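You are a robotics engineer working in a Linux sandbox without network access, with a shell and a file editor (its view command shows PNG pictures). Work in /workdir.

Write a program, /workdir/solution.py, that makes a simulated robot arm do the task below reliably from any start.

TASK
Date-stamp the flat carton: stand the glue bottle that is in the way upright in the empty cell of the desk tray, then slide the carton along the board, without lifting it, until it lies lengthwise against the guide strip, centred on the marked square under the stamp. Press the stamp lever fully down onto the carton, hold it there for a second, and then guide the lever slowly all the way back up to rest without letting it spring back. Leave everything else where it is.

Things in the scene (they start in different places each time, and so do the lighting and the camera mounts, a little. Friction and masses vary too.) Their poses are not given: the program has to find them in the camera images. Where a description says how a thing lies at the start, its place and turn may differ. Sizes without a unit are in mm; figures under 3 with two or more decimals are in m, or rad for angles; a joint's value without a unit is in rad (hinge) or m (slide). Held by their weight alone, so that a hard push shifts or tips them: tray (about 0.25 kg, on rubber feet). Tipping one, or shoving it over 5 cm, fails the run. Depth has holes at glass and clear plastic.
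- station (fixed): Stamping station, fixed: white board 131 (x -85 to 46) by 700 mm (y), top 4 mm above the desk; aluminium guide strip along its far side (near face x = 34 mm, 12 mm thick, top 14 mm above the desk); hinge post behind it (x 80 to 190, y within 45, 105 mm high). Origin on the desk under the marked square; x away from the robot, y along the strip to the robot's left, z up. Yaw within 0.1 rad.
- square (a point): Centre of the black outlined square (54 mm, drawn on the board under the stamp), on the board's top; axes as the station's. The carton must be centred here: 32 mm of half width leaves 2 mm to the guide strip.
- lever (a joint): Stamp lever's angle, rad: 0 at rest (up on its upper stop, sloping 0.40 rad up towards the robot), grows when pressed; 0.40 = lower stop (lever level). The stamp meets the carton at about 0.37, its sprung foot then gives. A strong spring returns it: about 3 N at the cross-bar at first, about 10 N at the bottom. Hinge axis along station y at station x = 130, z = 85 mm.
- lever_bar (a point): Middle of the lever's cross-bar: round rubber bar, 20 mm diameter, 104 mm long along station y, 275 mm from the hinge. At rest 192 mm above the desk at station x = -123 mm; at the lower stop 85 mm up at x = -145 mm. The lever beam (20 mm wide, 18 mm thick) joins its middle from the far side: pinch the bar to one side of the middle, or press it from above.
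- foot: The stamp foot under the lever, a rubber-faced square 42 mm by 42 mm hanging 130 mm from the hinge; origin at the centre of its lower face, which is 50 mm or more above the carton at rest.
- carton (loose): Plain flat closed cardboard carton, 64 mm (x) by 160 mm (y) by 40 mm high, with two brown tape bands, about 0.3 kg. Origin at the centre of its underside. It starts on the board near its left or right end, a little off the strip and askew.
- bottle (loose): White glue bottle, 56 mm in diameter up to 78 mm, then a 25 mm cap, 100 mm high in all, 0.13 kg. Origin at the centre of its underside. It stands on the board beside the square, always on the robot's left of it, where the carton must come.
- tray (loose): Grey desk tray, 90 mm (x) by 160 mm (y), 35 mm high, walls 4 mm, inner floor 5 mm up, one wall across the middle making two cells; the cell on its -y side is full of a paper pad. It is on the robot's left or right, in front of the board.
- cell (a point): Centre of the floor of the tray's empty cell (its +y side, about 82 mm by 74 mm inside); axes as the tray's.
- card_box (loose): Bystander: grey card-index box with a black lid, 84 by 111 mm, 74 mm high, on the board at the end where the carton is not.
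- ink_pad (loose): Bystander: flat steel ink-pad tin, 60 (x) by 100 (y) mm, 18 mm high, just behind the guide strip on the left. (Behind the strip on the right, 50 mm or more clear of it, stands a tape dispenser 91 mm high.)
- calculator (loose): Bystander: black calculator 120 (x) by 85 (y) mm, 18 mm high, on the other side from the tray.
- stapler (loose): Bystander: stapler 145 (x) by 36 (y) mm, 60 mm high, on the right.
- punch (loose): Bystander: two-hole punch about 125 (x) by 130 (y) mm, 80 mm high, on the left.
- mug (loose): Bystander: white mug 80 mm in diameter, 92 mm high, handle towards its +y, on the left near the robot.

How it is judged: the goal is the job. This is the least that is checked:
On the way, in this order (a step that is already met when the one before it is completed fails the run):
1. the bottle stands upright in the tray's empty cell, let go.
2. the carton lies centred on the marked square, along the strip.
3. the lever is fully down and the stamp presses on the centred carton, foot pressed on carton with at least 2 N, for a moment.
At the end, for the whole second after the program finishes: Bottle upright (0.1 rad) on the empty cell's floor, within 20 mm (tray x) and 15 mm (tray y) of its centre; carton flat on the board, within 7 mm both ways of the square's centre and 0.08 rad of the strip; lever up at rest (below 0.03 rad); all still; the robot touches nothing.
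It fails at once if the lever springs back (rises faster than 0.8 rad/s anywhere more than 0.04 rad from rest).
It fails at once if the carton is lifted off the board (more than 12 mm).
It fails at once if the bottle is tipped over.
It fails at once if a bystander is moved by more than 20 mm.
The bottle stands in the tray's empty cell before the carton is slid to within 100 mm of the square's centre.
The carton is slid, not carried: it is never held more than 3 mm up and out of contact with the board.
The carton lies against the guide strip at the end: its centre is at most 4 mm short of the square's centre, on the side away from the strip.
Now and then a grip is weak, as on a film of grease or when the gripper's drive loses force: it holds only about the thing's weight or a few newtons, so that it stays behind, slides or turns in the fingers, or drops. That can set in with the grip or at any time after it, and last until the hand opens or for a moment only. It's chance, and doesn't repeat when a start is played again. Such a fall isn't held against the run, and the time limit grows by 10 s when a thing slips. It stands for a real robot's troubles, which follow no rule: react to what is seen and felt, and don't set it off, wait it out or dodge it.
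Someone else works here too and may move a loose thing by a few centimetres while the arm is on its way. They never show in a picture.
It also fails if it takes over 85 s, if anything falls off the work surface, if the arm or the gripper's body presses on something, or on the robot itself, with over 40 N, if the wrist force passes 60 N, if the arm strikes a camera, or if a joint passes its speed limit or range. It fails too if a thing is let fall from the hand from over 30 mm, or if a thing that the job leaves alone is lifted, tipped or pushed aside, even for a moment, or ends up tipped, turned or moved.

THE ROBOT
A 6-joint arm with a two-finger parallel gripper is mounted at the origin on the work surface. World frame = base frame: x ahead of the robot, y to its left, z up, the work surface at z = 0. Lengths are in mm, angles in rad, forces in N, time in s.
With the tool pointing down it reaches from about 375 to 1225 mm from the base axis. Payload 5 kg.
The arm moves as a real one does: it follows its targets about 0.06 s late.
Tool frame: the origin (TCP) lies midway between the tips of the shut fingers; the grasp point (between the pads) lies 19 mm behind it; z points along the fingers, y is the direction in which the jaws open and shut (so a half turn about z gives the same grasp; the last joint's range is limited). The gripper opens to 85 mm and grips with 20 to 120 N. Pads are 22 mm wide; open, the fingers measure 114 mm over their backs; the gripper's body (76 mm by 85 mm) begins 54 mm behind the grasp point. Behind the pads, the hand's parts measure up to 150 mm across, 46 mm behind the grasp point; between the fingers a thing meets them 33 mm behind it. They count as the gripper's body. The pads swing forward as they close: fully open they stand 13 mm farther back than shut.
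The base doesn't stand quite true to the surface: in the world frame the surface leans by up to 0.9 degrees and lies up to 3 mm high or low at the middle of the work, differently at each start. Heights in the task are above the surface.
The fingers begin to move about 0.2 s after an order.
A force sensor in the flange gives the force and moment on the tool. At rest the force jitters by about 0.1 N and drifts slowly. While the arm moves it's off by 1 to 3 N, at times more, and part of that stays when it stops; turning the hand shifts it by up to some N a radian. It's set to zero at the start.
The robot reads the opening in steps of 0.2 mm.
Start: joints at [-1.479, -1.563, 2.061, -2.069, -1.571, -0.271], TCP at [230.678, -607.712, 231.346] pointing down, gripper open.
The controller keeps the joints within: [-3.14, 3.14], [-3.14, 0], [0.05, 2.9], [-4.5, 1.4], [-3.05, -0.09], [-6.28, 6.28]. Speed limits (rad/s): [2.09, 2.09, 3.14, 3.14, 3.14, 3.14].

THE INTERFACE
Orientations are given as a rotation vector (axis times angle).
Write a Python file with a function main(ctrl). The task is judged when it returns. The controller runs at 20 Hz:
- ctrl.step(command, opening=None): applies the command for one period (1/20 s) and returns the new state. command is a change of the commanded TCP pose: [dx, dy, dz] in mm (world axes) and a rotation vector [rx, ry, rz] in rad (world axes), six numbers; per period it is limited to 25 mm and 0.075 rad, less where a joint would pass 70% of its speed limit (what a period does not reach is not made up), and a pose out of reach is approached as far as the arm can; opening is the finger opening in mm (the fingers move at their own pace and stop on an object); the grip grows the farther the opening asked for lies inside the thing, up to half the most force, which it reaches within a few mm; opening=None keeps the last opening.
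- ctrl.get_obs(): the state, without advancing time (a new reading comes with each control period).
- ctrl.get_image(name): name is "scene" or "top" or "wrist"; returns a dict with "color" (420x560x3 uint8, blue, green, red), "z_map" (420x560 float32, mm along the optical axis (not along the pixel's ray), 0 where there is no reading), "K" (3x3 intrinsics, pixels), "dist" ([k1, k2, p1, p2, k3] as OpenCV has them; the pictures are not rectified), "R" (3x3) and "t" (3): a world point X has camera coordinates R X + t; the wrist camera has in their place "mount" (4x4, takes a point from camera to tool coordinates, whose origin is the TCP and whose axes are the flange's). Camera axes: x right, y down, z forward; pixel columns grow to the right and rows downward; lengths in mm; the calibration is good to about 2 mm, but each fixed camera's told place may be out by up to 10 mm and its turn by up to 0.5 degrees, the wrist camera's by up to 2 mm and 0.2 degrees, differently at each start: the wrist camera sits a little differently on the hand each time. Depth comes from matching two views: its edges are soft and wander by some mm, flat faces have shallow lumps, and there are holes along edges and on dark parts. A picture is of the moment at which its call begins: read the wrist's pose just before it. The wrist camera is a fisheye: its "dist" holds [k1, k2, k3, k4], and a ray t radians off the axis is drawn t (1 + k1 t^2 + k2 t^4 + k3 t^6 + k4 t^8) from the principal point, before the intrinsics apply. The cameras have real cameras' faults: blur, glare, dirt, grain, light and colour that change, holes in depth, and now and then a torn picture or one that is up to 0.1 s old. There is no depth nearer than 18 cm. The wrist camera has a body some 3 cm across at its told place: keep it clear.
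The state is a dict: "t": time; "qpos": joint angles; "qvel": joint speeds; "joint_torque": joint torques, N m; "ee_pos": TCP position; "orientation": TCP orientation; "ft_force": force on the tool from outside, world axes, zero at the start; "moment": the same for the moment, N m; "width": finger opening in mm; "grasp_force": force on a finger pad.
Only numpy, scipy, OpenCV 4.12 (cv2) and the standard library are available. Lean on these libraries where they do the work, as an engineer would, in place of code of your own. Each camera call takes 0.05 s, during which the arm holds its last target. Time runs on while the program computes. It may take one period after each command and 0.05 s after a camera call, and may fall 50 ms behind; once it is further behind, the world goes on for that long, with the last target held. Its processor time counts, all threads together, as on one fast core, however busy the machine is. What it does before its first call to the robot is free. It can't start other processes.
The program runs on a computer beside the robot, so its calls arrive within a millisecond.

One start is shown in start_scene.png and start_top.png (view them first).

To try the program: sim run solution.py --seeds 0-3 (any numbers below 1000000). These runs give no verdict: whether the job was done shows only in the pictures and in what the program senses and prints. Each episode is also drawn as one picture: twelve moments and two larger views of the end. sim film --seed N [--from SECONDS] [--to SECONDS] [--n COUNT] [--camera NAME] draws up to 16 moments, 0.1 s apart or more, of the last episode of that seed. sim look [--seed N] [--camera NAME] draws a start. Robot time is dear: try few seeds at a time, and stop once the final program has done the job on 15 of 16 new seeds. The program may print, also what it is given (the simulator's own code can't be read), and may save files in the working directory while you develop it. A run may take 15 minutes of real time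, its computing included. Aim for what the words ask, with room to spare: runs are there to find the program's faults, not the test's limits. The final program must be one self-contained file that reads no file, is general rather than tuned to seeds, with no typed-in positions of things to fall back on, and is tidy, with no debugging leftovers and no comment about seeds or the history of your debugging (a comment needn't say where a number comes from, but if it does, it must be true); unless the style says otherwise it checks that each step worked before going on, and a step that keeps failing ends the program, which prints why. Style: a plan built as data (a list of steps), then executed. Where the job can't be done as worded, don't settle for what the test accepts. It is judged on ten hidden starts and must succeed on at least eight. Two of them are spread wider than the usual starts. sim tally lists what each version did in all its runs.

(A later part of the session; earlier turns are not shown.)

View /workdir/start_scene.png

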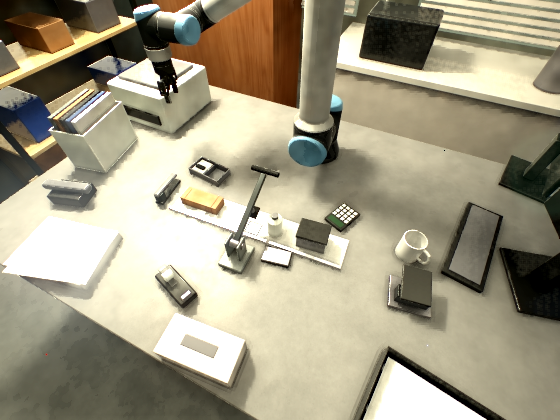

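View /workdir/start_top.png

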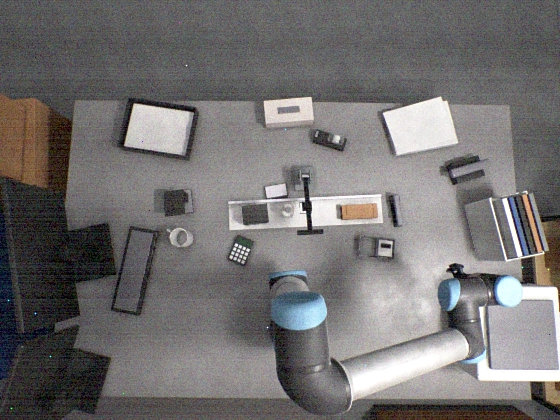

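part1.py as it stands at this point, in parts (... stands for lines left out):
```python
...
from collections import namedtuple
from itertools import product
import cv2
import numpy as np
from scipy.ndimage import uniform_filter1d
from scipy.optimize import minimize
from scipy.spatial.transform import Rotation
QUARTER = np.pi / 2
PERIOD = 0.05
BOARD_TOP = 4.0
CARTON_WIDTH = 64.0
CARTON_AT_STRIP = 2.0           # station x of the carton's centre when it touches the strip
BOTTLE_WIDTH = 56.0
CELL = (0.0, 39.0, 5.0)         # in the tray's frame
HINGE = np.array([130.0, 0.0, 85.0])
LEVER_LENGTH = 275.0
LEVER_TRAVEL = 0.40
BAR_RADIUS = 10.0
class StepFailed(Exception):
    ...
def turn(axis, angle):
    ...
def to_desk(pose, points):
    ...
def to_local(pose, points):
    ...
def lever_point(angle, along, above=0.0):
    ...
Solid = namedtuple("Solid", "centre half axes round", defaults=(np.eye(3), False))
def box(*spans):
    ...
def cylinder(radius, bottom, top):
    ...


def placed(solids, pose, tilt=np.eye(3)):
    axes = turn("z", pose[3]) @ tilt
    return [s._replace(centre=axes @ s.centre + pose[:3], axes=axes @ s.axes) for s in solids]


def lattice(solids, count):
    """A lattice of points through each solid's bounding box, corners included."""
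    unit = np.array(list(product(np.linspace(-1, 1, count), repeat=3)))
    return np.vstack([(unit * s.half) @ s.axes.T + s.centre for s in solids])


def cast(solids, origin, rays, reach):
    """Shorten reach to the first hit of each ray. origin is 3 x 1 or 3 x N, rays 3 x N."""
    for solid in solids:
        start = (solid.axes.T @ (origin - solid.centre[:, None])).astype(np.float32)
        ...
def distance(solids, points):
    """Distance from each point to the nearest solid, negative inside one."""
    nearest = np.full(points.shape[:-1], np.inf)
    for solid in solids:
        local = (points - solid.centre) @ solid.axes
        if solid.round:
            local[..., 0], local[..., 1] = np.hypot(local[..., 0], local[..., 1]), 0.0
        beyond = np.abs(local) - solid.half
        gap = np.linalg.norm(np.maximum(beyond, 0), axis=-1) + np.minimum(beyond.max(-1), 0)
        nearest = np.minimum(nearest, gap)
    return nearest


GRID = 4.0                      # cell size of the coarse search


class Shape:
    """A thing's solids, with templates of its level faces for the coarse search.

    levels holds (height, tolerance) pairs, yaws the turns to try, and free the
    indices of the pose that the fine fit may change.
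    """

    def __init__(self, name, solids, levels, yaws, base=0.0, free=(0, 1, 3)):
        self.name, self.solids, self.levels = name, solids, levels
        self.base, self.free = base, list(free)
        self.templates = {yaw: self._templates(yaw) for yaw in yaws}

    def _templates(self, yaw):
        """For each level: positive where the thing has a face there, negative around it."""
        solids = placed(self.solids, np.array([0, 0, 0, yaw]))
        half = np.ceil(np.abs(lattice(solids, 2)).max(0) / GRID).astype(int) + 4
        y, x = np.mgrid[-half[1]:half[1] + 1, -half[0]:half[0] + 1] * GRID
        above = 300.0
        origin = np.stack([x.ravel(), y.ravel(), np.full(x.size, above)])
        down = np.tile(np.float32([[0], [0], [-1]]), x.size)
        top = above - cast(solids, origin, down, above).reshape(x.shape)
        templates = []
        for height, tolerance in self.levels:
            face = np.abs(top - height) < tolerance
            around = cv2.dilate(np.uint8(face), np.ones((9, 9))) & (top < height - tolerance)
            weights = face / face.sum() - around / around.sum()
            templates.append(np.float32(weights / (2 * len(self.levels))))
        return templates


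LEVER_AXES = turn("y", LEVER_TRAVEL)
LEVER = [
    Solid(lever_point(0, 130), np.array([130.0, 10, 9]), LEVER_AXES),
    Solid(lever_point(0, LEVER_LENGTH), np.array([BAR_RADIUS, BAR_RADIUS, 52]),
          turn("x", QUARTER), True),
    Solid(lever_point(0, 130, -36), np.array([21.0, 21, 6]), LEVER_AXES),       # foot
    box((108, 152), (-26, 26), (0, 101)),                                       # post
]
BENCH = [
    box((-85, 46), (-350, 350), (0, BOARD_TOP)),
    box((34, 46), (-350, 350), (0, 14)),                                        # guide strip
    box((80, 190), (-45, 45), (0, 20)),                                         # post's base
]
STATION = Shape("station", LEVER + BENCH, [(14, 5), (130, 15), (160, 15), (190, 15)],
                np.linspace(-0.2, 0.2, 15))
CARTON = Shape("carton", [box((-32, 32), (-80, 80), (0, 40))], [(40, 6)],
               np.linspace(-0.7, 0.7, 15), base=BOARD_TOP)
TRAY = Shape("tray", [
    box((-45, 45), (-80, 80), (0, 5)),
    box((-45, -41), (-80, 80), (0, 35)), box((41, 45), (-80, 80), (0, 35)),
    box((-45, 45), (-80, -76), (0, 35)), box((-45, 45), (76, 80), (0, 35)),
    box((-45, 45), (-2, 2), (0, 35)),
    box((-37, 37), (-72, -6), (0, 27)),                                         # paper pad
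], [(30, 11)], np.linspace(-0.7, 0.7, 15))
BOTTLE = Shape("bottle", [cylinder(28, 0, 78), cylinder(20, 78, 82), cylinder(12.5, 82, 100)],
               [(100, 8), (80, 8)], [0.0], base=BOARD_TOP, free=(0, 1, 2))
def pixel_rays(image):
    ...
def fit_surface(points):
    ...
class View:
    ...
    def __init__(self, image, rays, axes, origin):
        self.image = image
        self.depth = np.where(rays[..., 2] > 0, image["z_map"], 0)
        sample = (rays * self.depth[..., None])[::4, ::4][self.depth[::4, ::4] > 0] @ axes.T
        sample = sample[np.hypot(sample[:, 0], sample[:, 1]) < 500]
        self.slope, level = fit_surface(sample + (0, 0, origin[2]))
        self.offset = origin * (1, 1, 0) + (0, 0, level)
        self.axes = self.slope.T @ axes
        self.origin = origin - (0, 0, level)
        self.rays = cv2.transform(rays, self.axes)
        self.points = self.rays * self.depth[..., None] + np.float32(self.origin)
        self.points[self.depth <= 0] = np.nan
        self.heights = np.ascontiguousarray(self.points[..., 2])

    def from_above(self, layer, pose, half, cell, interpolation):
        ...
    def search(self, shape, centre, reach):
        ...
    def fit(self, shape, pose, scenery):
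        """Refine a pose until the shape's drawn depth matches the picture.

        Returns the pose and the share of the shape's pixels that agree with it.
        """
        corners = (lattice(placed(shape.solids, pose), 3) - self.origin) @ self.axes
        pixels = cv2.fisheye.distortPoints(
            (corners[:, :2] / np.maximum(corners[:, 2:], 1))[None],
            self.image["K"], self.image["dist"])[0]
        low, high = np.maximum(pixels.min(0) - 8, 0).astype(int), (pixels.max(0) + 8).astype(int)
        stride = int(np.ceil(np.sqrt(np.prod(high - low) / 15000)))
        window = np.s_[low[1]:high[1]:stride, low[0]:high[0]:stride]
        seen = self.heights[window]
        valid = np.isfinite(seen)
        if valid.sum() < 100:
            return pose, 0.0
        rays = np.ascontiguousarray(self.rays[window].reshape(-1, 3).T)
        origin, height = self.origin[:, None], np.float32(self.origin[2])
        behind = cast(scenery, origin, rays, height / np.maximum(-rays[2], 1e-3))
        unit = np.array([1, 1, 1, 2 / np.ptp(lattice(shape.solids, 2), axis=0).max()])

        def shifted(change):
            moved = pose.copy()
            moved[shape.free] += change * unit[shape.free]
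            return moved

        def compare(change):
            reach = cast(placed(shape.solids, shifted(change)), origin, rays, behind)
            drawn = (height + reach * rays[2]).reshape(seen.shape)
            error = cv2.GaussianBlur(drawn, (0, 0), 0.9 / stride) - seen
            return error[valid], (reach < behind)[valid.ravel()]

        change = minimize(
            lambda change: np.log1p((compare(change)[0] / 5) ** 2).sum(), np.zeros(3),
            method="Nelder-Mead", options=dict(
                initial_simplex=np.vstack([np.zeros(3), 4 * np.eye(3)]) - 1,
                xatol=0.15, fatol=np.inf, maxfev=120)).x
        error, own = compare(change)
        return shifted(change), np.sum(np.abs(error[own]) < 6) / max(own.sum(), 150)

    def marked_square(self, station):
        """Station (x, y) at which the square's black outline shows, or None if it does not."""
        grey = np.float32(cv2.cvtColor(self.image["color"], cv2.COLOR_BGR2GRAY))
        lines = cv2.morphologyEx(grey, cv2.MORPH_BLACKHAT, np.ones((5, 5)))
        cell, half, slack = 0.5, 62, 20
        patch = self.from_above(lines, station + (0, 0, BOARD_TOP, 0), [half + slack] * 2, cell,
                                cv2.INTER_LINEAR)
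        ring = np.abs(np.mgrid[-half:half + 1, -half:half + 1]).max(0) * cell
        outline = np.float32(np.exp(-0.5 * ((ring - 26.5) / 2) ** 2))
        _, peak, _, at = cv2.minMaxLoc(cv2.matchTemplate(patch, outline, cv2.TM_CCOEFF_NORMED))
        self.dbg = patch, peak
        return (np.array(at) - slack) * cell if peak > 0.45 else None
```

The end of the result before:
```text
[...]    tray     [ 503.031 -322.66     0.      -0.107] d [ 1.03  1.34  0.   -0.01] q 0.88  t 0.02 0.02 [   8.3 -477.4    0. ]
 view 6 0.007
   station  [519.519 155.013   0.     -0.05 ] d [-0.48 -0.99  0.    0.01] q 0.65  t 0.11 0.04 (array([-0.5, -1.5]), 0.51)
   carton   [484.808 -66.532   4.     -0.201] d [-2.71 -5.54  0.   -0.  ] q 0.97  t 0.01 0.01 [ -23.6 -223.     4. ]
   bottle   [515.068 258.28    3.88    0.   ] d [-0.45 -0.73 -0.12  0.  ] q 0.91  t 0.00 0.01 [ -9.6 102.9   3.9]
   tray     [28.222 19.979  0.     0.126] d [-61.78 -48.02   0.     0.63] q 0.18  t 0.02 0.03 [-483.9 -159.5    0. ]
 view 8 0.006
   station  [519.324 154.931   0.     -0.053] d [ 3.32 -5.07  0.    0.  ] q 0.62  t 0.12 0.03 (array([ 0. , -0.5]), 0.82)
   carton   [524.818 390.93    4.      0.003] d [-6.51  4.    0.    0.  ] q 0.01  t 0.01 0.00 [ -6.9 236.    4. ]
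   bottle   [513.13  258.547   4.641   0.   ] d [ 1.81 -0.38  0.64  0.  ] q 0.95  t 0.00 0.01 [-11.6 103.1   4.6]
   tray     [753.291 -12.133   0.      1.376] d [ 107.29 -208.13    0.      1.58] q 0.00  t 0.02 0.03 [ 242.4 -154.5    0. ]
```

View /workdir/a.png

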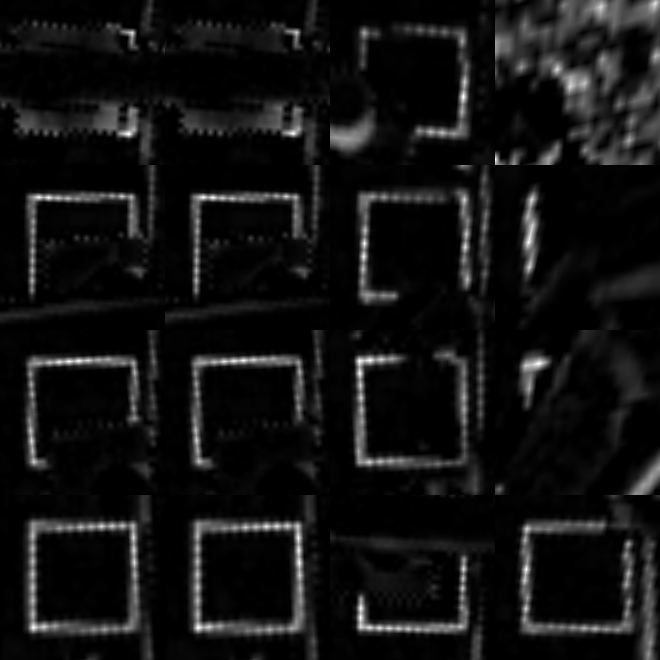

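```bash
cd /workdir; python3 - <<'E'
s=open('part1.py').read()
s=s.replace('''def lattice(solids, count):
    """A lattice of points through each solid's bounding box, corners included."""
    unit = np.array(list(product(np.linspace(-1, 1, count), repeat=3)))
    return np.vstack([(unit * s.half) @ s.axes.T + s.centre for s in solids])
''','''def lattice(solids, spacing=100.0):
    """A lattice of points through each solid's bounding box, corners included."""
    points = []
    for solid in solids:
        ticks = [np.linspace(-h, h, int(2 * h / spacing) + 2) for h in solid.half]
        points.append(np.array(list(product(*ticks))) @ solid.axes.T + solid.centre)
    return np.vstack(points)
''')
s=s.replace('lattice(solids, 2)','lattice(solids)').replace('lattice(shape.solids, 2)','lattice(shape.solids)').replace('pose), 3) - self','pose)) - self')
s=s.replace("        self.dbg = patch, peak\n","").replace('26.5','25.5')
s=s.replace('''        self.slope, level = fit_surface(sample + (0, 0, origin[2]))
        self.offset = origin * (1, 1, 0) + (0, 0, level)
        self.axes = self.slope.T @ axes
        self.origin = origin - (0, 0, level)
''','''        self.slope, level = fit_surface(sample + (0, 0, origin[2]))
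        self.axes = self.slope.T @ axes
        self.origin = origin - (0, 0, level)
        self.offset = origin - self.slope @ self.origin
''')
s=s.replace('''    levels holds (height, tolerance) pairs, yaws the turns to try, and free the
    indices of the pose that the fine fit may change.
    """

    def __init__(self, name, solids, levels, yaws, base=0.0, free=(0, 1, 3)):
        self.name, self.solids, self.levels = name, solids, levels
''','''    levels holds (height, tolerance) pairs, yaws the turns to try, free the indices of the
    pose that the fine fit may change, and trust the agreement a fit must reach.
    """

    def __init__(self, name, solids, levels, yaws, base=0.0, free=(0, 1, 3), trust=0.65):
        self.name, self.solids, self.levels, self.trust = name, solids, levels, trust
''')
s=s.replace("np.linspace(-0.2, 0.2, 15))","np.linspace(-0.2, 0.2, 15), trust=0.45)")
s+='''
    def raised_points(self):
        """Thinned-out points of whatever stands on the desk, without the smear behind edges."""
        spread = cv2.morphologyEx(self.depth, cv2.MORPH_GRADIENT, np.ones((3, 3)))
        points = self.points[(self.heights > 12) & (spread < 0.08 * self.depth)]
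        return np.unique(np.round(points / 6), axis=0) * 6.0
'''
open('part1.py','w').write(s)
E
cat > part2.py <<'E'


# ---------------------------------------------------------------- moving

OPEN = 85.0
GRASP_DEPTH = 19.0              # the grasp point lies this far behind the TCP
CRUISE_HEIGHT = 240.0           # fingertips clear of the raised lever
TRAVEL_SPEED = 380.0
TURN_SPEED = 1.3
BUMP_FORCE = 28.0
INNER_REACH = 345.0             # nearest the wrist may come to the base's axis
HAND = [                        # in the tool frame
    box((-12, 12), (-57, 57), (-52, 0)),                                        # fingers
    box((-20, 20), (-75, 75), (-100, -52)),                                     # knuckles
    box((-38, 38), (-43, 43), (-172, -73)),                                     # body
    box((38, 92), (-26, 8), (-160, -125)),                                      # camera
    cylinder(48, -240, -150),                                                   # flange
    cylinder(170, -340, -240),                                                  # wrist's sweep
]


def hand_axes(pose):
    return turn("ZYX", (pose[3], pose[4], np.pi))


def grasping(point, yaw, lean=0.0):
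    """The hand pose that has its grasp point at point."""
    pose = np.r_[point, yaw, lean]
    pose[:3] += GRASP_DEPTH * hand_axes(pose)[:, 2]
    return pose


def raised(pose, height):
    return pose + (0, 0, height, 0, 0)


def timed(waypoints, speed):
    """One pose per control period along straight lines through the waypoints."""
    waypoints = np.array(waypoints)
    legs = np.diff(waypoints, axis=0)
    times = np.r_[0, np.cumsum(np.maximum(np.linalg.norm(legs[:, :3], axis=1) / speed,
                                          np.linalg.norm(legs[:, 3:], axis=1) / TURN_SPEED))]
    ticks = np.linspace(0, times[-1], int(times[-1] / PERIOD) + 2)
    return np.column_stack([np.interp(ticks, times, column) for column in waypoints.T])


def clearance(waypoints, obstacles, load=()):
    """Least gap between the obstacle points and the hand with its load, along a route."""
    least = 50.0
    for pose in timed(waypoints, 300.0):
        axes = hand_axes(pose)
        wrist = pose[:3] - 290 * axes[:, 2]
        if np.hypot(*wrist[:2]) < INNER_REACH:
            return -np.inf
        near = obstacles[np.abs(obstacles[:, :2] - pose[:2]).max(1) < 150 + 300 * abs(pose[4])]
        least = distance(HAND + list(load), (near - pose[:3]) @ axes).min(initial=least)
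    return least


def roomiest(routes, gap_of, what):
    """The first of the routes that has ample room, or else the one that has most."""
    tried = []
    for route in routes:
        tried.append((gap_of(route), route))
        if tried[-1][0] >= 12:
            return route
    gap, route = max(tried, key=lambda entry: entry[0])
    if gap < 0:
        raise StepFailed(f"there is no room to {what}")
    return route


class Arm:
    """Moves the hand in the desk frame and reads its sensors."""

    def __init__(self, ctrl):
        self.ctrl = ctrl
        self.state = ctrl.get_obs()
        self.slope, self.offset = np.eye(3), np.zeros(3)    # the desk frame in the world
        self.zero = np.zeros(3)
        self.rays = None
        self.sent = self.state["ee_pos"], Rotation.from_rotvec(self.state["orientation"])
        axes = self.sent[1].as_matrix()
        self.pose = np.r_[self.position, np.arctan2(axes[1, 0], axes[0, 0]), 0.0]

    @property
    def position(self):
        return (self.state["ee_pos"] - self.offset) @ self.slope

    @property
    def force(self):
        return (self.state["ft_force"] - self.zero) @ self.slope

    @property
    def width(self):
        return self.state["width"]

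    def send(self, pose, opening=None):
        position = self.slope @ pose[:3] + self.offset
        rotation = Rotation.from_matrix(self.slope @ hand_axes(pose))
        change = np.r_[position - self.sent[0], (rotation * self.sent[1].inv()).as_rotvec()]
        self.state = self.ctrl.step(change, opening)
        self.pose, self.sent = np.array(pose), (position, rotation)

    def wait(self, seconds, opening=None):
        for _ in range(round(seconds / PERIOD)):
            self.send(self.pose, opening)

    def halt(self):
        """Stay where the hand is now, giving up the lead that its target has."""
        self.send(np.r_[self.position, self.pose[3:]])

    def move(self, *waypoints, speed=TRAVEL_SPEED, until=None, trim=None):
        """Follow the waypoints smoothly. Returns True if until() stopped the move early.

        trim() gives a height to add to the path. A hard knock fails the step.
        """
        ramp = 7 if speed > 150 else 3
        path = np.pad(timed([self.pose, *waypoints], speed), ((0, ramp // 2), (0, 0)), "edge")
        path = np.vstack([np.tile(self.pose, (ramp // 2, 1)), path])
        limit = max(BUMP_FORCE, np.linalg.norm(self.force) + 8)
        for pose in uniform_filter1d(path, ramp, axis=0, mode="nearest")[1:]:
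            self.send(raised(pose, trim() if trim else 0.0))
            if until and until():
                self.halt()
                return True
            if np.linalg.norm(self.force) > limit:
                self.halt()
                raise StepFailed("the hand met something hard")
        return False

    def travel(self, pose):
        """Go to pose over the top of everything on the desk."""
        route = [pose]
        if np.abs(pose - self.pose)[:2].max() > 45 or abs(pose[3] - self.pose[3]) > 0.4:
            route = [raised(p, max(CRUISE_HEIGHT - p[2], 0)) for p in (self.pose, pose)] + route
        self.move(*route)

    def tare(self):
        readings = []
        for _ in range(3):
            self.wait(PERIOD)
            readings.append(self.state["ft_force"])
        self.zero = np.mean(readings, axis=0)

    def fingers(self, opening):
        """Order an opening and wait for the fingers to stop."""
        self.wait(0.3, opening)
        for _ in range(20):
            before = self.width
            self.wait(0.1)
            if abs(self.width - before) < 0.3:
                break

    def look(self):
        """Take a wrist picture at rest. The first one sets the desk frame."""
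        self.wait(0.25)
        rotation = Rotation.from_rotvec(self.state["orientation"])
        self.sent = self.state["ee_pos"], rotation
        image = self.ctrl.get_image("wrist")
        first = self.rays is None
        if first:
            self.rays = pixel_rays(image)
        camera = self.slope.T @ rotation.as_matrix() @ image["mount"][:3]
        view = View(image, self.rays, camera[:, :3], camera[:, 3] + self.position)
        if first:
            self.slope, self.offset = view.slope, view.offset
            self.pose[:3] = self.position
        return view


# ---------------------------------------------------------------- the job

LOOKOUT = np.array([430.0, 0.0, 270.0, 0.0, 0.0])   # the wrist camera sees the whole desk
HOVER = 100.0                   # height above a grip from which the thing is last looked at
BOTTLE_GRIP = 68.0              # grasp point above the bottle's underside
CARRY_HEIGHT = 60.0             # bottle's underside above the desk
CARTON_GRIP = (60.0, 34.0)      # grasp point along from the carton's centre, and above its base
CARTON_LEAN = 0.3               # away from the lever


class Job:
    """What is known of the scene, and the actions and checks that the plan is made of."""

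    def __init__(self, ctrl):
        self.arm = Arm(ctrl)
        self.poses = {}
        self.clutter = None

    # -- knowing where things are

    def solids(self, *shapes):
        return [solid for shape in shapes if shape in self.poses
                for solid in placed(shape.solids, self.poses[shape])]

    def find(self, view, shape, reach=100.0, centre=None):
        """Search the view around centre, or where the thing last was. True if it is there."""
        start = view.search(shape, self.poses[shape] if centre is None else centre, reach)
        others = [other for other in (STATION, TRAY) if other is not shape]
        pose, agreement = view.fit(shape, start, self.solids(*others))
        if agreement >= shape.trust:
            self.poses[shape] = pose
        return agreement >= shape.trust

    def see(self, shape, reach=100.0, view=None):
        """The thing's pose now. A poor picture is taken again."""
        for _ in range(3):
            if self.find(view or self.arm.look(), shape, reach):
                return self.poses[shape]
            view = None
        raise StepFailed(f"the {shape.name} is not to be seen")

    def refit_station(self, view):
        """Measure the station again, so that the camera's errors are those of this view."""
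        pose, agreement = view.fit(STATION, self.poses[STATION], self.solids(CARTON))
        if agreement < STATION.trust or np.abs(pose - self.poses[STATION]).max() > 8:
            return
        self.poses[STATION] = pose

    def at_station(self, x, y, z, yaw=0.0, lean=0.0):
        """A hand pose given in the station's frame."""
        station = self.poses[STATION]
        return np.r_[to_desk(station, (x, y, z)), station[3] + yaw, lean]

    def obstacles(self):
        return np.vstack([self.clutter, lattice(placed(LEVER, self.poses[STATION]), 12.0)])

    def cell(self):
        return to_desk(self.poses[TRAY], CELL)

    def hover(self, shape, aim):
        """Go to the pose that aim() gives, until a look from there shows the thing unmoved."""
        for _ in range(4):
            self.arm.travel(aim())
            expected = self.poses[shape]
            if np.abs(self.see(shape) - expected)[:2].max() < 10:
                return
        raise StepFailed(f"the {shape.name} does not stay in one place")

    def descend(self, pose, what):
        """Lower the open hand around a thing, backing off if a finger lands on something."""
        arm, start = self.arm, self.arm.pose
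        arm.tare()
        if arm.move(raised(pose, 60), pose, speed=110, until=lambda: arm.force[2] > 7):
            arm.move(start)
            raise StepFailed(f"a finger landed on something beside the {what}")

    # -- survey

    def survey(self):
        self.arm.travel(LOOKOUT)
        view = self.arm.look()
        if not self.find(view, STATION, 300.0, view.origin + (100, 0, 0)):
            raise StepFailed("the station is not to be seen")
        station = self.poses[STATION]
        for shape, reach in ((TRAY, 600.0), (CARTON, 320.0), (BOTTLE, 220.0)):
            if not self.find(view, shape, reach, station):
                raise StepFailed(f"the {shape.name} is not to be seen")
        points = view.raised_points()
        self.clutter = points[distance(self.solids(STATION, BOTTLE, TRAY), points) > 18]

    # -- bottle

    def bottle_grip(self):
        """A grip from above with the camera away from the lever, leaning away if need be."""
        point = self.poses[BOTTLE][:3] + (0, 0, BOTTLE_GRIP)
        yaw, obstacles = self.poses[STATION][3], self.obstacles()
        grips = [grasping(point, yaw + quarters * QUARTER, lean)
                 for lean in (0.0, 0.2, 0.4) for quarters in (1, 0, -1, 2)]
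        return roomiest(grips, lambda grip: clearance([raised(grip, 170), grip], obstacles),
                        "grip the bottle")

    def grip_bottle(self):
        self.hover(BOTTLE, lambda: raised(self.bottle_grip(), HOVER))
        self.descend(self.bottle_grip(), "bottle")
        self.arm.fingers(0.0)

    def holding_bottle(self):
        return abs(self.arm.width - BOTTLE_WIDTH) < 5

    def check_bottle_held(self):
        if not self.holding_bottle():
            raise StepFailed(f"the bottle is not in the hand (opening {self.arm.width:.0f} mm)")

    def route_to_cell(self):
        """Waypoints to above the cell: low around the lever's bar if it can be, else over it."""
        start, station, obstacles = self.arm.pose, self.poses[STATION], self.obstacles()
        lean, tray_yaw = start[4], self.poses[TRAY][3]
        axes = hand_axes(start)
        underside = -GRASP_DEPTH * np.eye(3)[2] - BOTTLE_GRIP * axes[2]
        load = placed(BOTTLE.solids, np.r_[underside, 0], axes.T)

        def bottle_at(point, height, yaw):
            return grasping((*point[:2], height + BOTTLE_GRIP), yaw, lean)

        end = roomiest(
            [bottle_at(self.cell(), CARRY_HEIGHT, tray_yaw + quarters * QUARTER)
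             for quarters in (0, 1, -1, 0.5, -0.5, 2, 1.5, -1.5)],
            lambda pose: clearance([raised(pose, 100), raised(pose, -CARRY_HEIGHT)], obstacles),
            "stand the bottle in the cell")
        here = start[:3] - GRASP_DEPTH * axes[:, 2]
        lifted = bottle_at(here, CARRY_HEIGHT, start[3])
        x, y, _ = to_local(station, here)
        end_y = to_local(station, self.cell())[1]

        def beside(x, y, yaw):
            return bottle_at(to_desk(station, (x, y, 0)), CARRY_HEIGHT, yaw)

        routes = [[lifted, end]]
        for wide in np.sign(y) * np.array([120.0, 145.0]):
            out = [lifted, beside(min(x, -50), wide, start[3]), beside(-190, wide, start[3])]
            routes += [out + [end], out + [beside(-190, wide, station[3]),
                                           beside(-190, np.clip(end_y, -120, 120), station[3]), end]]
        over = CRUISE_HEIGHT - 15 - CARRY_HEIGHT
        routes.append([lifted, raised(lifted, over), raised(end, over), end])
        return roomiest(routes, lambda route: clearance(route, obstacles, load),
                        "carry the bottle")

    def carry_bottle(self):
        arm = self.arm
        for _ in range(4):
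            arm.move(*self.route_to_cell(), speed=220, until=lambda: not self.holding_bottle())
            self.check_bottle_held()
            expected = self.cell()
            self.see(TRAY)
            if np.linalg.norm(self.cell() - expected) < 10:
                return
        raise StepFailed("the tray does not stay in one place")

    def set_bottle_down(self):
        arm, start = self.arm, self.arm.pose
        down = grasping(self.cell() + (0, 0, BOTTLE_GRIP), *start[3:])
        arm.move(raised(down, 50), speed=120)
        arm.tare()

        def touching():
            return arm.force[2] > 4

        if not arm.move(raised(down, 6), speed=30, until=touching):
            arm.move(raised(down, -5), speed=8, until=touching)
        if arm.position[2] - down[2] > 24:
            arm.move(start, speed=120)
            raise StepFailed("the bottle landed on the tray's rim")
        arm.fingers(OPEN)
        arm.move(raised(arm.pose, 60), raised(down, 125), speed=200)

    def check_bottle_in_cell(self):
        view = self.arm.look()
        self.poses[BOTTLE] = np.r_[self.cell(), 0]
        bottle = self.see(BOTTLE, view=view)
        off = to_local(self.see(TRAY, view=view), bottle[:3]) - CELL
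        if np.any(np.abs(off) > (16, 12, 6)):
            raise StepFailed(f"the bottle stands {off.round()} mm from the cell's centre")

    # -- carton

    def carton_grip(self, carton, side):
        """The hand across one end of a carton that lies at the given pose."""
        along, height = CARTON_GRIP
        return grasping(to_desk(carton, (0, side * along, height)), carton[3] + side * QUARTER,
                        CARTON_LEAN)

    def carton_side(self):
        """+1 if the carton lies left of the square, -1 if right."""
        return 1 if to_local(self.poses[STATION], self.poses[CARTON][:3])[1] > 0 else -1

    def sight_square(self):
        """Measure the square with the hand turned as it will be on the carton."""
        side = self.carton_side()
        self.arm.travel(self.at_station(-20, side * 100, CRUISE_HEIGHT, side * QUARTER))
        view = self.arm.look()
        self.see(CARTON, 320.0, view)
        self.refit_station(view)
        station = self.poses[STATION]
        square = view.marked_square(station)
        if square is not None and np.abs(square).max() < 5:
            station[:3] = to_desk(station, (*square, 0))

    def grip_carton(self):
        def grip():
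            return self.carton_grip(self.poses[CARTON], self.carton_side())

        self.hover(CARTON, lambda: raised(grip(), HOVER))
        self.descend(grip(), "carton")
        self.arm.fingers(0.0)

    def holding_carton(self):
        return abs(self.arm.width - CARTON_WIDTH) < 5

    def check_carton_held(self):
        if not self.holding_carton():
            raise StepFailed(f"the carton is not in the hand (opening {self.arm.width:.0f} mm)")

    def slide_carton(self):
        arm, station, side = self.arm, self.poses[STATION], self.carton_side()
        start_y = to_local(station, self.poses[CARTON][:3])[1]

        def carton_at(gap, y):
            centre = to_desk(station, (CARTON_AT_STRIP - gap, y, BOARD_TOP))
            return self.carton_grip(np.r_[centre, station[3]], side)

        arm.move(carton_at(5, start_y * 0.7), carton_at(5, 0), speed=80,
                 until=lambda: not self.holding_carton())
        self.check_carton_held()
        arm.wait(0.1)
        before, towards_strip = arm.force, turn("z", station[3])[:, 0]
        arm.move(carton_at(-4, 0), speed=6,
                 until=lambda: (before - arm.force) @ towards_strip > 8)
        arm.fingers(OPEN)
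        arm.move(raised(arm.pose, 60), speed=200)

    def check_carton_centred(self):
        self.arm.travel(self.at_station(lever_point(0, LEVER_LENGTH)[0], 0, CRUISE_HEIGHT + 15))
        view = self.arm.look()
        carton = self.see(CARTON, 320.0, view)
        self.refit_station(view)
        station = self.poses[STATION]
        x, y, _ = to_local(station, carton[:3])
        skew = carton[3] - station[3]
        print('carton',x,y,skew)
        if x < CARTON_AT_STRIP - 3.5 or abs(y) > 4 or abs(skew) > 0.04:
            raise StepFailed(f"the carton lies at ({x:.1f}, {y:.1f}) mm, {skew:.3f} rad askew")

    # -- lever

    def on_bar(self, angle):
        """The shut fingertips on top of the cross-bar, with the lever at the given angle."""
        return self.at_station(*lever_point(angle, LEVER_LENGTH) + (0, 0, BAR_RADIUS))

    def bar_arc(self, start, end):
        return [self.on_bar(angle) for angle in np.linspace(start, end, 12)]

    def press_lever(self):
        arm = self.arm
        arm.fingers(0.0)
        arm.move(self.on_bar(-0.04), speed=140)
        arm.tare()

        def at_stop():
            return arm.force[2] > 20

        if not arm.move(*self.bar_arc(-0.04, LEVER_TRAVEL - 0.025), speed=50, until=at_stop):
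            arm.move(self.on_bar(LEVER_TRAVEL + 0.025), speed=6, until=at_stop)

    def hold_lever(self):
        self.arm.wait(1.3)

    def raise_lever(self):
        self.arm.move(*self.bar_arc(LEVER_TRAVEL - 0.02, -0.04), speed=35)
        self.arm.move(raised(self.arm.pose, 40), speed=140)


def main(ctrl):
    cv2.setNumThreads(1)
    job = Job(ctrl)
    for name in "survey grip_bottle check_bottle_held carry_bottle set_bottle_down check_bottle_in_cell sight_square grip_carton check_carton_held slide_carton check_carton_centred press_lever hold_lever raise_lever check_carton_centred".split():
        getattr(job, name)()
E
cat > devwrap.py <<'E'


# ---- development wrapper
import pickle as _pk, time as _tm, os as _os
_main = main
class _Rec:
    def __init__(s,c): s.c=c; s.log=[]; s.shots=[]; s.tag=''; s.last=c.get_obs()
    def get_obs(s): s.last=s.c.get_obs(); return s.last
    def step(s,cmd,opening=None):
        s.last=s.c.step(cmd,opening); s.log.append((s.tag,np.array(cmd),opening,s.last)); return s.last
    def get_image(s,n):
        im=s.c.get_image(n); s.shots.append((s.tag,s.last,im)); return im
def main(ctrl):
    np.set_printoptions(precision=3,suppress=True,linewidth=200)
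    r=_Rec(ctrl); ev=[]
    def P(*a): ev.append(' '.join(['%5.2f'%r.last['t']]+[str(x) for x in a]))
    _fit=View.fit
    def fit(self,shape,pose,sc):
        p,q=_fit(self,shape,pose,sc); P('    fit',shape.name,p.round(3),'q%.2f'%q); return p,q
    View.fit=fit
    _ms=View.marked_square
    def ms(self,st):
        m=_ms(self,st); P('    square',m); return m
    View.marked_square=ms
    g=globals(); _ro=g['roomiest']
    def ro(routes,gap_of,what):
        gaps=[]
        def gf(x): v=gap_of(x); gaps.append(round(float(v),1)); return v
        try: return _ro(routes,gf,what)
        finally: P('    room',what,gaps)
    g['roomiest']=ro
    jobs=[]
    depth=[0]
    for n,f in list(vars(Job).items()):
        if n.split('_')[0] in ('survey','grip','check','carry','set','sight','slide','press','hold','raise','let','find_bottle','right','recover','pick') and callable(f):
            def w(self,*a,_f=f,_n=n,**k):
                if not jobs: jobs.append(self)
                if depth[0]==0: r.tag=_n; P(_n)
                depth[0]+=1
                try: return _f(self,*a,**k)
                finally: depth[0]-=1
            setattr(Job,n,w)
            if 'PLAN' in g:
                for i,st in enumerate(PLAN):
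                    PLAN[i]=type(st)(*[w if x is f else x for x in st])
    try: _main(r)
    finally:
        P('end')
        key=int(r.shots[0][2]['color'].sum())%100000 if r.shots else 0
        name='/workdir/data/r_%d.pkl'%key
        _pk.dump(dict(log=r.log,shots=r.shots,ev=ev,slope=jobs[0].arm.slope,offset=jobs[0].arm.offset,poses={k.name:v for k,v in jobs[0].poses.items()}),open(name,'wb'))
        print(name, 'end t=%.1f'%r.last['t'])
        if VERBOSE: print('\n'.join(ev))
E
cat part1.py part2.py devwrap.py > dev.py; echo VERBOSE=True >> dev.py; time sim run dev.py --seeds 0
```

```text
seed 0: stopped at 16.57 s: the program stopped with an error, or used up its computing time (16.57 s, 0.57 s of it while the program computed)
  peaks (forces smoothed over 0.04 s; joint_speed as a share of its limit): {'wrist_N': 14.67, 'joint_speed': 0.45}
  printed:
    Traceback (most recent call last):
      File "/workdir/dev.py", line 808, in main
        try: _main(r)
             ~~~~~^^^
      File "/workdir/dev.py", line 762, in main
        getattr(job, name)()
        ~~~~~~~~~~~~~~~~~~^^
      File "/workdir/dev.py", line 802, in w
        try: return _f(self,*a,**k)
                    ~~^^^^^^^^^^^^^
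      File "/workdir/dev.py", line 656, in check_bottle_in_cell
        off = to_local(self.see(TRAY, view=view), bottle[:3]) - CELL
                       ~~~~~~~~^^^^^^^^^^^^^^^^^
      File "/workdir/dev.py", line 516, in see
        raise StepFailed(f"the {shape.name} is not to be seen")
    program.StepFailed: the tray is not to be seen
    /workdir/data/r_38849.pkl end t=16.5
     0.00 survey
     2.30     fit station [591.745  44.544   0.     -0.077] q0.64
     2.30     fit tray [ 352.771 -346.203    0.       0.032] q0.93
     2.30     fit carton [ 539.39  -145.053    4.      -0.113] q0.96
     2.30     fit bottle [570.898 126.101   4.968   0.   ] q0.91
     2.30 grip_bottle
     2.30     room grip the bottle [13.6]
     4.53     fit bottle [572.446 124.331   4.325   0.   ] q0.95
     4.53     room grip the bottle [14.2]
     6.38 check_bottle_held
     6.38 carry_bottle
     6.38     room stand the bottle in the cell [50.0]
     6.38     room carry the bottle [-19.8, -14.9, 11.0, -13.4, 9.5, 14.2]
    11.27     fit tray [ 352.525 -345.07     0.       0.027] q0.79
    11.27 set_bottle_down
    15.67 check_bottle_in_cell
    15.92     fit bottle [ 351.358 -306.307    5.211    0.   ] q0.93
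    15.92     fit tray [ 352.482 -344.92     0.       0.024] q0.57
    16.22     fit tray [ 352.627 -345.198    0.       0.024] q0.57
    16.52     fit tray [ 352.458 -344.874    0.       0.026] q0.57
    16.52 end
seed 0 drawn, picture: /workdir/pics/film_7_0.png
1 run

real	0m19.194s
user	0m0.024s
sys	0m0.012s
```

```bash
cd /workdir; cat > tr.py <<'E'
import pickle,sys,numpy as np
np.set_printoptions(precision=1,suppress=True,linewidth=200)
d=pickle.load(open('data/r_%s.pkl'%sys.argv[1],'rb'))
if len(sys.argv)==2: print('\n'.join(d['ev'])); sys.exit()
a,b=float(sys.argv[2]),float(sys.argv[3]); k=int(sys.argv[4]) if len(sys.argv)>4 else 1
for tag,c,op,s in d['log'][::k]:
    if a<=s['t']<=b:
        p=(s['ee_pos']-d['offset'])@d['slope']
        print('%5.2f %-10s %7.1f %7.1f %6.1f  F %5.1f %5.1f %5.1f  M %5.2f %5.2f %5.2f w %.1f g %.1f'%(s['t'],tag[:10],*p,*s['ft_force'],*s['moment'],s['width'],s['grasp_force']))
E
python3 tr.py 38849 4.5 7.3; python3 tr.py 38849 7.3 13 4;  python3 tr.py 38849 13 15
```

```text
 4.53 grip_bottl   570.9   126.0  153.9  F  -7.1 -15.6  -0.4  M -0.55  0.24  0.17 w 85.3 g 0.0
 4.63 grip_bottl   570.9   126.0  153.9  F  -7.0 -15.7  -0.2  M -0.55  0.24  0.16 w 85.3 g 0.0
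 4.68 grip_bottl   570.9   126.1  154.0  F  -7.3 -15.9   0.1  M -0.53  0.23  0.18 w 85.3 g 0.0
 4.73 grip_bottl   570.9   126.1  154.0  F  -7.0 -15.9  -0.2  M -0.54  0.23  0.18 w 85.3 g 0.0
 4.78 grip_bottl   571.0   126.1  153.8  F  -7.3 -15.9   0.5  M -0.54  0.24  0.17 w 85.3 g 0.0
 4.83 grip_bottl   571.2   126.0  152.2  F  -6.8 -15.8   0.8  M -0.54  0.23  0.16 w 85.3 g 0.0
 4.88 grip_bottl   571.4   125.8  148.8  F  -6.5 -16.2   1.6  M -0.52  0.22  0.17 w 85.3 g 0.0
 4.93 grip_bottl   571.6   125.6  143.9  F  -6.2 -14.7   0.5  M -0.53  0.22  0.17 w 85.3 g 0.0
 4.98 grip_bottl   571.6   125.4  138.5  F  -6.0 -16.0   0.6  M -0.56  0.23  0.17 w 85.3 g 0.0
 5.03 grip_bottl   571.8   125.2  133.1  F  -6.4 -16.0  -0.4  M -0.56  0.23  0.17 w 85.3 g 0.0
 5.08 grip_bottl   571.9   125.0  127.7  F  -7.0 -15.8  -1.0  M -0.54  0.23  0.17 w 85.3 g 0.0
 5.13 grip_bottl   572.1   124.7  122.4  F  -8.2 -16.1  -1.3  M -0.55  0.22  0.18 w 85.3 g 0.0
 5.18 grip_bottl   572.3   124.5  117.1  F  -7.2 -17.3  -0.5  M -0.57  0.23  0.18 w 85.3 g 0.0
 5.23 grip_bottl   572.4   124.4  111.8  F  -6.4 -16.6  -0.1  M -0.56  0.21  0.15 w 85.3 g 0.0
 5.28 grip_bottl   572.5   124.3  106.5  F  -6.3 -16.3  -0.5  M -0.55  0.23  0.16 w 85.3 g 0.0
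 5.33 grip_bottl   572.5   124.3  101.2  F  -6.9 -15.7  -0.5  M -0.55  0.23  0.16 w 85.3 g 0.0
 5.38 grip_bottl   572.5   124.4   95.9  F  -7.0 -15.2   0.0  M -0.54  0.21  0.17 w 85.3 g 0.0
 5.43 grip_bottl   572.5   124.3   90.6  F  -7.0 -15.9  -0.2  M -0.57  0.22  0.18 w 85.3 g 0.0
 5.48 grip_bottl   572.5   124.3   85.3  F  -7.2 -16.4  -0.0  M -0.54  0.22  0.18 w 85.3 g 0.0
 5.53 grip_bottl   572.5   124.3   80.0  F  -6.6 -16.0   0.6  M -0.56  0.23  0.15 w 85.3 g 0.0
 5.58 grip_bottl   572.5   124.3   74.7  F  -7.5 -15.7   0.6  M -0.56  0.23  0.17 w 85.3 g 0.0
 5.63 grip_bottl   572.4   124.3   69.4  F  -7.9 -15.1   0.0  M -0.55  0.23  0.18 w 85.3 g 0.0
 5.68 grip_bottl   572.5   124.3   64.1  F  -6.4 -15.2   0.9  M -0.56  0.23  0.18 w 85.3 g 0.0
 5.73 grip_bottl   572.4   124.3   59.1  F  -6.1 -16.3   0.5  M -0.57  0.24  0.17 w 85.3 g 0.0
 5.78 grip_bottl   572.2   124.3   55.4  F  -6.8 -16.5  -0.6  M -0.54  0.25  0.18 w 85.3 g 0.0
 5.83 grip_bottl   572.2   124.3   53.5  F  -6.8 -15.8  -1.4  M -0.53  0.23  0.17 w 85.3 g 0.0
 5.88 grip_bottl   572.2   124.3   53.1  F  -6.7 -15.7  -0.1  M -0.56  0.21  0.16 w 85.3 g 0.0
 5.93 grip_bottl   572.3   124.3   53.2  F  -6.5 -15.4  -0.1  M -0.56  0.21  0.16 w 85.3 g 0.0
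 5.98 grip_bottl   572.4   124.3   53.3  F  -6.8 -15.6   0.1  M -0.54  0.23  0.18 w 85.3 g 0.0
 6.03 grip_bottl   572.4   124.3   53.4  F  -6.7 -15.5  -0.1  M -0.54  0.23  0.17 w 79.9 g 0.0
 6.08 grip_bottl   572.4   124.3   53.4  F  -6.8 -15.4  -0.3  M -0.54  0.23  0.18 w 73.3 g 0.0
 6.13 grip_bottl   572.5   124.3   53.4  F  -6.8 -15.5  -0.2  M -0.54  0.21  0.16 w 66.2 g 0.0
 6.18 grip_bottl   572.4   124.3   53.4  F  -6.9 -15.5  -0.1  M -0.55  0.22  0.16 w 59.0 g 0.0
 6.23 grip_bottl   572.9   124.3   53.8  F  -5.7 -15.1   2.9  M -0.40  0.05  0.16 w 54.2 g 63.1
 6.28 grip_bottl   572.9   124.3   53.8  F  -6.6 -15.5   5.4  M -0.46  0.15  0.16 w 54.2 g 63.5
 6.33 grip_bottl   573.0   124.3   53.8  F  -6.4 -15.6   5.5  M -0.47  0.19  0.17 w 54.2 g 63.5
 6.38 grip_bottl   573.0   124.3   53.8  F  -6.5 -15.4   5.5  M -0.47  0.18  0.14 w 54.2 g 63.5
 6.77 carry_bott   572.8   124.3   54.0  F  -7.1 -16.0  -2.5  M -0.56  0.25  0.17 w 54.2 g 63.2
 6.82 carry_bott   572.3   124.3   55.1  F  -7.1 -15.9  -2.9  M -0.55  0.27  0.17 w 54.2 g 63.2
 6.87 carry_bott   572.1   124.3   58.0  F  -7.0 -15.3  -1.7  M -0.53  0.26  0.17 w 54.2 g 63.2
 6.92 carry_bott   572.1   124.3   62.5  F  -8.1 -15.5  -1.8  M -0.54  0.23  0.16 w 54.2 g 63.2
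 6.97 carry_bott   572.1   124.3   68.7  F  -7.0 -15.8  -2.4  M -0.54  0.23  0.17 w 54.2 g 63.2
 7.02 carry_bott   572.1   124.3   76.4  F  -7.1 -15.9  -2.2  M -0.56  0.24  0.16 w 54.2 g 63.2
 7.07 carry_bott   572.1   124.3   85.7  F  -7.4 -15.8  -1.9  M -0.55  0.23  0.17 w 54.2 g 63.2
 7.12 carry_bott   572.2   124.3   96.3  F  -7.3 -14.7  -0.9  M -0.54  0.21  0.17 w 54.2 g 63.2
 7.17 carry_bott   572.3   124.3  107.3  F  -6.6 -14.0   0.6  M -0.53  0.19  0.17 w 54.2 g 63.2
 7.22 carry_bott   572.4   124.3  118.3  F  -7.3 -14.6  -1.8  M -0.54  0.19  0.16 w 54.2 g 63.2
 7.27 carry_bott   572.4   124.3  129.2  F  -7.6 -14.6  -1.7  M -0.53  0.21  0.17 w 54.2 g 63.2
 7.32 carry_bott   572.4   124.3  140.2  F  -6.2 -15.0  -1.3  M -0.56  0.21  0.17 w 54.2 g 63.2
 7.52 carry_bott   572.4   124.3  183.7  F  -6.6 -15.6  -1.7  M -0.55  0.21  0.16 w 54.2 g 63.2
 7.72 carry_bott   572.4   124.3  227.2  F  -7.0 -14.9  -2.0  M -0.55  0.22  0.17 w 54.2 g 63.2
 7.92 carry_bott   568.9   117.0  262.9  F  -6.9 -12.4   0.7  M -0.42  0.15  0.16 w 54.2 g 63.1
 8.12 carry_bott   554.2    88.5  274.2  F  -8.2 -14.0  -0.1  M -0.48  0.22  0.18 w 54.2 g 63.2
 8.32 carry_bott   534.2    49.7  274.0  F  -8.7 -14.8  -1.0  M -0.50  0.28  0.14 w 54.2 g 63.2
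 8.52 carry_bott   514.4    11.0  274.0  F -10.2 -11.9  -1.2  M -0.48  0.30  0.15 w 54.2 g 63.2
 8.72 carry_bott   494.6   -27.8  274.0  F  -9.2 -12.5   0.5  M -0.42  0.32  0.15 w 54.2 g 63.2
 8.92 carry_bott   474.7   -66.5  274.0  F -10.8 -10.8  -0.1  M -0.39  0.33  0.14 w 54.2 g 63.2
 9.12 carry_bott   454.9  -105.2  274.0  F -11.3 -10.7  -0.2  M -0.36  0.35  0.15 w 54.2 g 63.2
 9.32 carry_bott   435.1  -144.0  274.0  F -10.2  -8.6  -1.8  M -0.30  0.36  0.12 w 54.2 g 63.2
 9.52 carry_bott   415.3  -182.7  274.0  F -11.4  -7.0  -1.8  M -0.28  0.35  0.12 w 54.2 g 63.2
 9.72 carry_bott   395.4  -221.4  274.0  F -11.4  -6.6  -2.2  M -0.23  0.34  0.12 w 54.2 g 63.2
 9.92 carry_bott   375.6  -260.2  274.0  F -10.1  -4.2  -2.5  M -0.19  0.34  0.10 w 54.2 g 63.2
10.12 carry_bott   358.4  -294.2  268.6  F  -8.5  -5.3  -1.6  M -0.29  0.37  0.07 w 54.2 g 63.2
10.32 carry_bott   351.7  -307.3  239.8  F  -9.9  -5.9  -0.1  M -0.26  0.38  0.07 w 54.2 g 63.2
10.52 carry_bott   351.5  -307.2  196.2  F  -9.3  -4.9  -0.8  M -0.17  0.34  0.09 w 54.2 g 63.2
10.72 carry_bott   351.5  -307.2  152.7  F  -9.2  -5.0   1.2  M -0.15  0.34  0.09 w 54.2 g 63.2
10.92 carry_bott   351.4  -306.9  118.4  F  -8.5  -4.7  -2.3  M -0.14  0.33  0.09 w 54.2 g 63.2
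11.12 carry_bott   351.4  -306.9  108.7  F  -9.9  -4.5  -1.4  M -0.18  0.33  0.11 w 54.2 g 63.2
11.37 set_bottle   351.5  -307.2  108.7  F  -9.9  -4.7  -0.3  M -0.21  0.32  0.08 w 54.2 g 63.2
11.57 set_bottle   351.4  -306.0  103.9  F  -9.4  -3.9  -1.2  M -0.15  0.33  0.07 w 54.2 g 63.2
11.77 set_bottle   351.5  -306.2  102.6  F  -9.5  -4.7  -0.6  M -0.16  0.32  0.08 w 54.2 g 63.2
11.97 set_bottle   351.5  -306.1   96.7  F  -9.1  -4.3  -1.4  M -0.16  0.30  0.08 w 54.2 g 63.2
12.17 set_bottle   351.5  -306.1   90.9  F  -9.4  -4.3  -1.5  M -0.16  0.32  0.08 w 54.2 g 63.2
12.37 set_bottle   351.5  -306.1   85.0  F  -9.4  -3.8  -1.1  M -0.15  0.32  0.08 w 54.2 g 63.2
12.57 set_bottle   351.5  -306.1   79.1  F  -9.4  -3.2  -1.0  M -0.15  0.32  0.09 w 54.2 g 63.2
12.77 set_bottle   351.5  -306.1   73.3  F  -9.6  -4.0  -0.8  M -0.14  0.32  0.09 w 54.2 g 63.2
12.97 set_bottle   351.5  -306.1   67.4  F  -9.0  -4.6  -0.3  M -0.16  0.31  0.07 w 54.2 g 63.2
13.02 set_bottle   351.5  -306.1   65.9  F  -8.8  -4.9  -1.1  M -0.16  0.31  0.08 w 54.2 g 63.2
13.07 set_bottle   351.5  -306.1   64.5  F  -8.8  -3.8  -0.8  M -0.15  0.31  0.09 w 54.2 g 63.2
13.12 set_bottle   351.5  -306.1   63.0  F  -9.7  -3.8  -0.7  M -0.15  0.34  0.08 w 54.2 g 63.2
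13.17 set_bottle   351.5  -306.1   61.6  F  -9.7  -4.1  -0.8  M -0.15  0.33  0.09 w 54.2 g 63.2
13.22 set_bottle   351.4  -306.0   60.6  F  -9.5  -4.4  -1.0  M -0.14  0.32  0.08 w 54.2 g 63.2
13.27 set_bottle   351.4  -306.0   60.1  F  -9.8  -4.2  -1.5  M -0.18  0.33  0.08 w 54.2 g 63.2
13.32 set_bottle   351.4  -306.0   59.8  F  -9.4  -4.7  -1.0  M -0.16  0.34  0.08 w 54.2 g 63.2
13.37 set_bottle   351.5  -306.1   59.6  F  -9.7  -4.3  -1.0  M -0.17  0.33  0.09 w 54.2 g 63.2
13.42 set_bottle   351.5  -306.1   59.3  F  -9.7  -4.1  -0.9  M -0.16  0.35  0.11 w 54.2 g 63.2
13.47 set_bottle   351.5  -306.1   58.9  F -10.0  -4.0  -0.9  M -0.17  0.35  0.08 w 54.2 g 63.2
13.52 set_bottle   351.5  -306.1   58.5  F -10.0  -3.7  -0.8  M -0.16  0.33  0.08 w 54.2 g 63.2
13.57 set_bottle   351.4  -306.1   58.1  F -10.0  -4.0  -1.1  M -0.15  0.34  0.10 w 54.2 g 63.2
13.62 set_bottle   351.5  -306.1   57.7  F  -9.6  -4.1  -1.2  M -0.17  0.32  0.08 w 54.2 g 63.2
13.67 set_bottle   351.5  -306.1   57.3  F  -9.4  -4.3  -1.1  M -0.17  0.33  0.09 w 54.2 g 63.2
13.72 set_bottle   351.5  -306.1   56.9  F  -9.6  -4.2  -1.2  M -0.17  0.31  0.08 w 54.2 g 63.2
13.77 set_bottle   351.5  -306.1   56.5  F  -9.4  -4.3  -0.7  M -0.16  0.30  0.10 w 54.2 g 63.2
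13.82 set_bottle   351.5  -306.1   56.1  F  -9.4  -4.5  -1.0  M -0.16  0.31  0.08 w 54.2 g 63.2
13.87 set_bottle   351.5  -306.1   55.7  F  -9.7  -4.2  -0.7  M -0.14  0.32  0.06 w 54.2 g 63.2
13.92 set_bottle   351.5  -306.1   55.3  F  -9.8  -4.3  -0.9  M -0.16  0.33  0.07 w 54.2 g 63.2
13.97 set_bottle   351.5  -306.1   54.9  F -10.0  -4.1  -0.5  M -0.16  0.32  0.09 w 54.2 g 63.2
14.02 set_bottle   351.5  -306.1   54.6  F -10.0  -3.4   1.3  M -0.06  0.36  0.09 w 54.2 g 63.4
14.07 set_bottle   351.6  -306.3   54.4  F -11.5   0.6  15.3  M  1.08  0.86  0.10 w 54.2 g 64.8
14.12 set_bottle   351.8  -306.6   54.4  F -11.0  -1.2  11.5  M  0.73  0.76  0.10 w 54.2 g 64.7
14.17 set_bottle   351.7  -306.5   54.5  F  -9.6  -3.9  -0.3  M -0.20  0.32  0.10 w 54.2 g 63.3
14.22 set_bottle   351.7  -306.5   54.5  F  -9.5  -4.4   0.4  M -0.27  0.30  0.07 w 54.2 g 63.4
14.27 set_bottle   351.7  -306.5   54.5  F  -9.7  -4.6   0.6  M -0.30  0.28  0.08 w 54.2 g 63.4
14.32 set_bottle   351.7  -306.5   54.5  F  -9.5  -4.3   0.7  M -0.30  0.30  0.08 w 54.2 g 63.4
14.37 set_bottle   351.7  -306.4   54.5  F  -9.8  -4.0   0.3  M -0.13  0.32  0.08 w 60.1 g 0.0
14.42 set_bottle   351.6  -306.4   54.5  F  -9.5  -3.9   0.3  M -0.16  0.32  0.07 w 67.1 g 0.0
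14.47 set_bottle   351.6  -306.4   54.5  F  -9.5  -4.2   0.1  M -0.16  0.33  0.07 w 74.2 g 0.0
14.52 set_bottle   351.6  -306.4   54.5  F  -9.7  -4.1   0.1  M -0.17  0.33  0.09 w 80.6 g 0.0
14.57 set_bottle   351.7  -306.4   54.5  F  -9.5  -4.2   0.4  M -0.16  0.32  0.10 w 84.8 g 0.0
14.62 set_bottle   351.7  -306.4   54.5  F  -9.5  -4.2   0.2  M -0.17  0.33  0.09 w 85.0 g 0.0
14.67 set_bottle   351.6  -306.4   54.5  F  -9.6  -4.3   0.2  M -0.16  0.31  0.10 w 85.0 g 0.0
14.72 set_bottle   351.6  -306.4   54.5  F  -9.5  -4.3   0.2  M -0.16  0.32  0.07 w 85.0 g 0.0
14.77 set_bottle   351.6  -306.3   54.7  F  -9.4  -3.9  -0.1  M -0.14  0.33  0.07 w 85.0 g 0.0
14.82 set_bottle   351.5  -306.3   56.0  F  -9.8  -3.9  -0.4  M -0.16  0.31  0.09 w 85.0 g 0.0
14.87 set_bottle   351.5  -306.2   58.6  F  -9.9  -4.6  -2.0  M -0.17  0.33  0.07 w 85.0 g 0.0
14.92 set_bottle   351.5  -306.2   62.6  F  -9.5  -5.0  -2.0  M -0.17  0.32  0.08 w 85.0 g 0.0
14.97 set_bottle   351.5  -306.2   68.1  F -10.0  -4.1  -0.5  M -0.15  0.32  0.09 w 85.0 g 0.0
```

```bash
cd /workdir; cat > off.py <<'E'
import pickle,sys,numpy as np
np.set_printoptions(precision=2,suppress=True,linewidth=200)
exec(open('part1.py').read()+open('part2.py').read())
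def load(k): return pickle.load(open('data/r_%s.pkl'%k,'rb'))
def view(d,i):
    tag,o,im=d['shots'][i]
    R=d['slope'].T@Rotation.from_rotvec(o['orientation']).as_matrix()@im['mount'][:3]
    return View(im,pixel_rays(im),R[:,:3],R[:,3]+(o['ee_pos']-d['offset'])@d['slope'])
E
python3 -c "
exec(open('off.py').read())
d=load(38849); v=view(d,0)
class C:
    def get_obs(s): return d['shots'][0][1]
j=Job(C()); j.arm.travel=lambda p:None; j.arm.look=lambda:v; j.survey(); st=j.poses[STATION]
def clearance(waypoints, obstacles, load=()):
    best=(99,)
    for pose in timed(waypoints, 300.0):
        for i,s in enumerate(HAND+list(load)):
            dd=distance([s],(obstacles-pose[:3])@hand_axes(pose)); k=dd.argmin()
            if dd[k]<best[0]: best=(dd[k],i,to_local(st,obstacles[k]),to_local(st,pose[:3]),pose[3])
    print(best); return min(best[0],11)
print(len(j.clutter))
j.arm.pose=grasping(j.poses[BOTTLE][:3]+(0,0,68),st[3]+QUARTER); clearance([raised(j.arm.pose,170),j.arm.pose],j.obstacles())
j.route_to_cell()
"
```

```text
18025
(np.float64(13.747701052050399), 1, array([-113.29,   52.  ,  202.09]), array([-27.02,  79.87, 138.85]), np.float64(1.4935703394872577))
(np.float64(90.46995423427892), 0, array([-210.85, -512.28,   18.  ]), array([-212.34, -369.68,   49.  ]), np.float64(0.026383481947339468))
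(99,)
(99,)
(99,)
(99,)
(np.float64(90.4699542342789), 0, array([-210.85, -512.28,   18.  ]), array([-212.34, -369.68,   49.  ]), np.float64(3.1679761355371325))
(99,)
(99,)
(np.float64(-19.754197507934368), 1, array([-84.2 , -10.  , 185.33]), array([-66.33, -15.49, 109.  ]), np.float64(1.182348884857578))
(np.float64(-13.45675041632834), 1, array([-133.29,   40.44,  182.09]), array([-192.91,   56.32,  109.  ]), np.float64(1.302782051629026))
(np.float64(10.935465705992664), 1, array([-133.29,   52.  ,  182.09]), array([-190.,  120.,  109.]), np.float64(0.8850432782732113))
(np.float64(-12.187294643737843), 1, array([-133.29,   28.89,  182.09]), array([-194.39,   43.78,  109.  ]), np.float64(1.2050129575563677))
(np.float64(10.318028587302585), 6, array([-41.82, 180.83,  72.  ]), array([-55.4, 145. , 109. ]), np.float64(1.4935703394872577))
(np.float64(13.747701052050399), 1, array([-113.29,   52.  ,  182.09]), array([-27.02,  79.87, 109.  ]), np.float64(1.4935703394872577))
```

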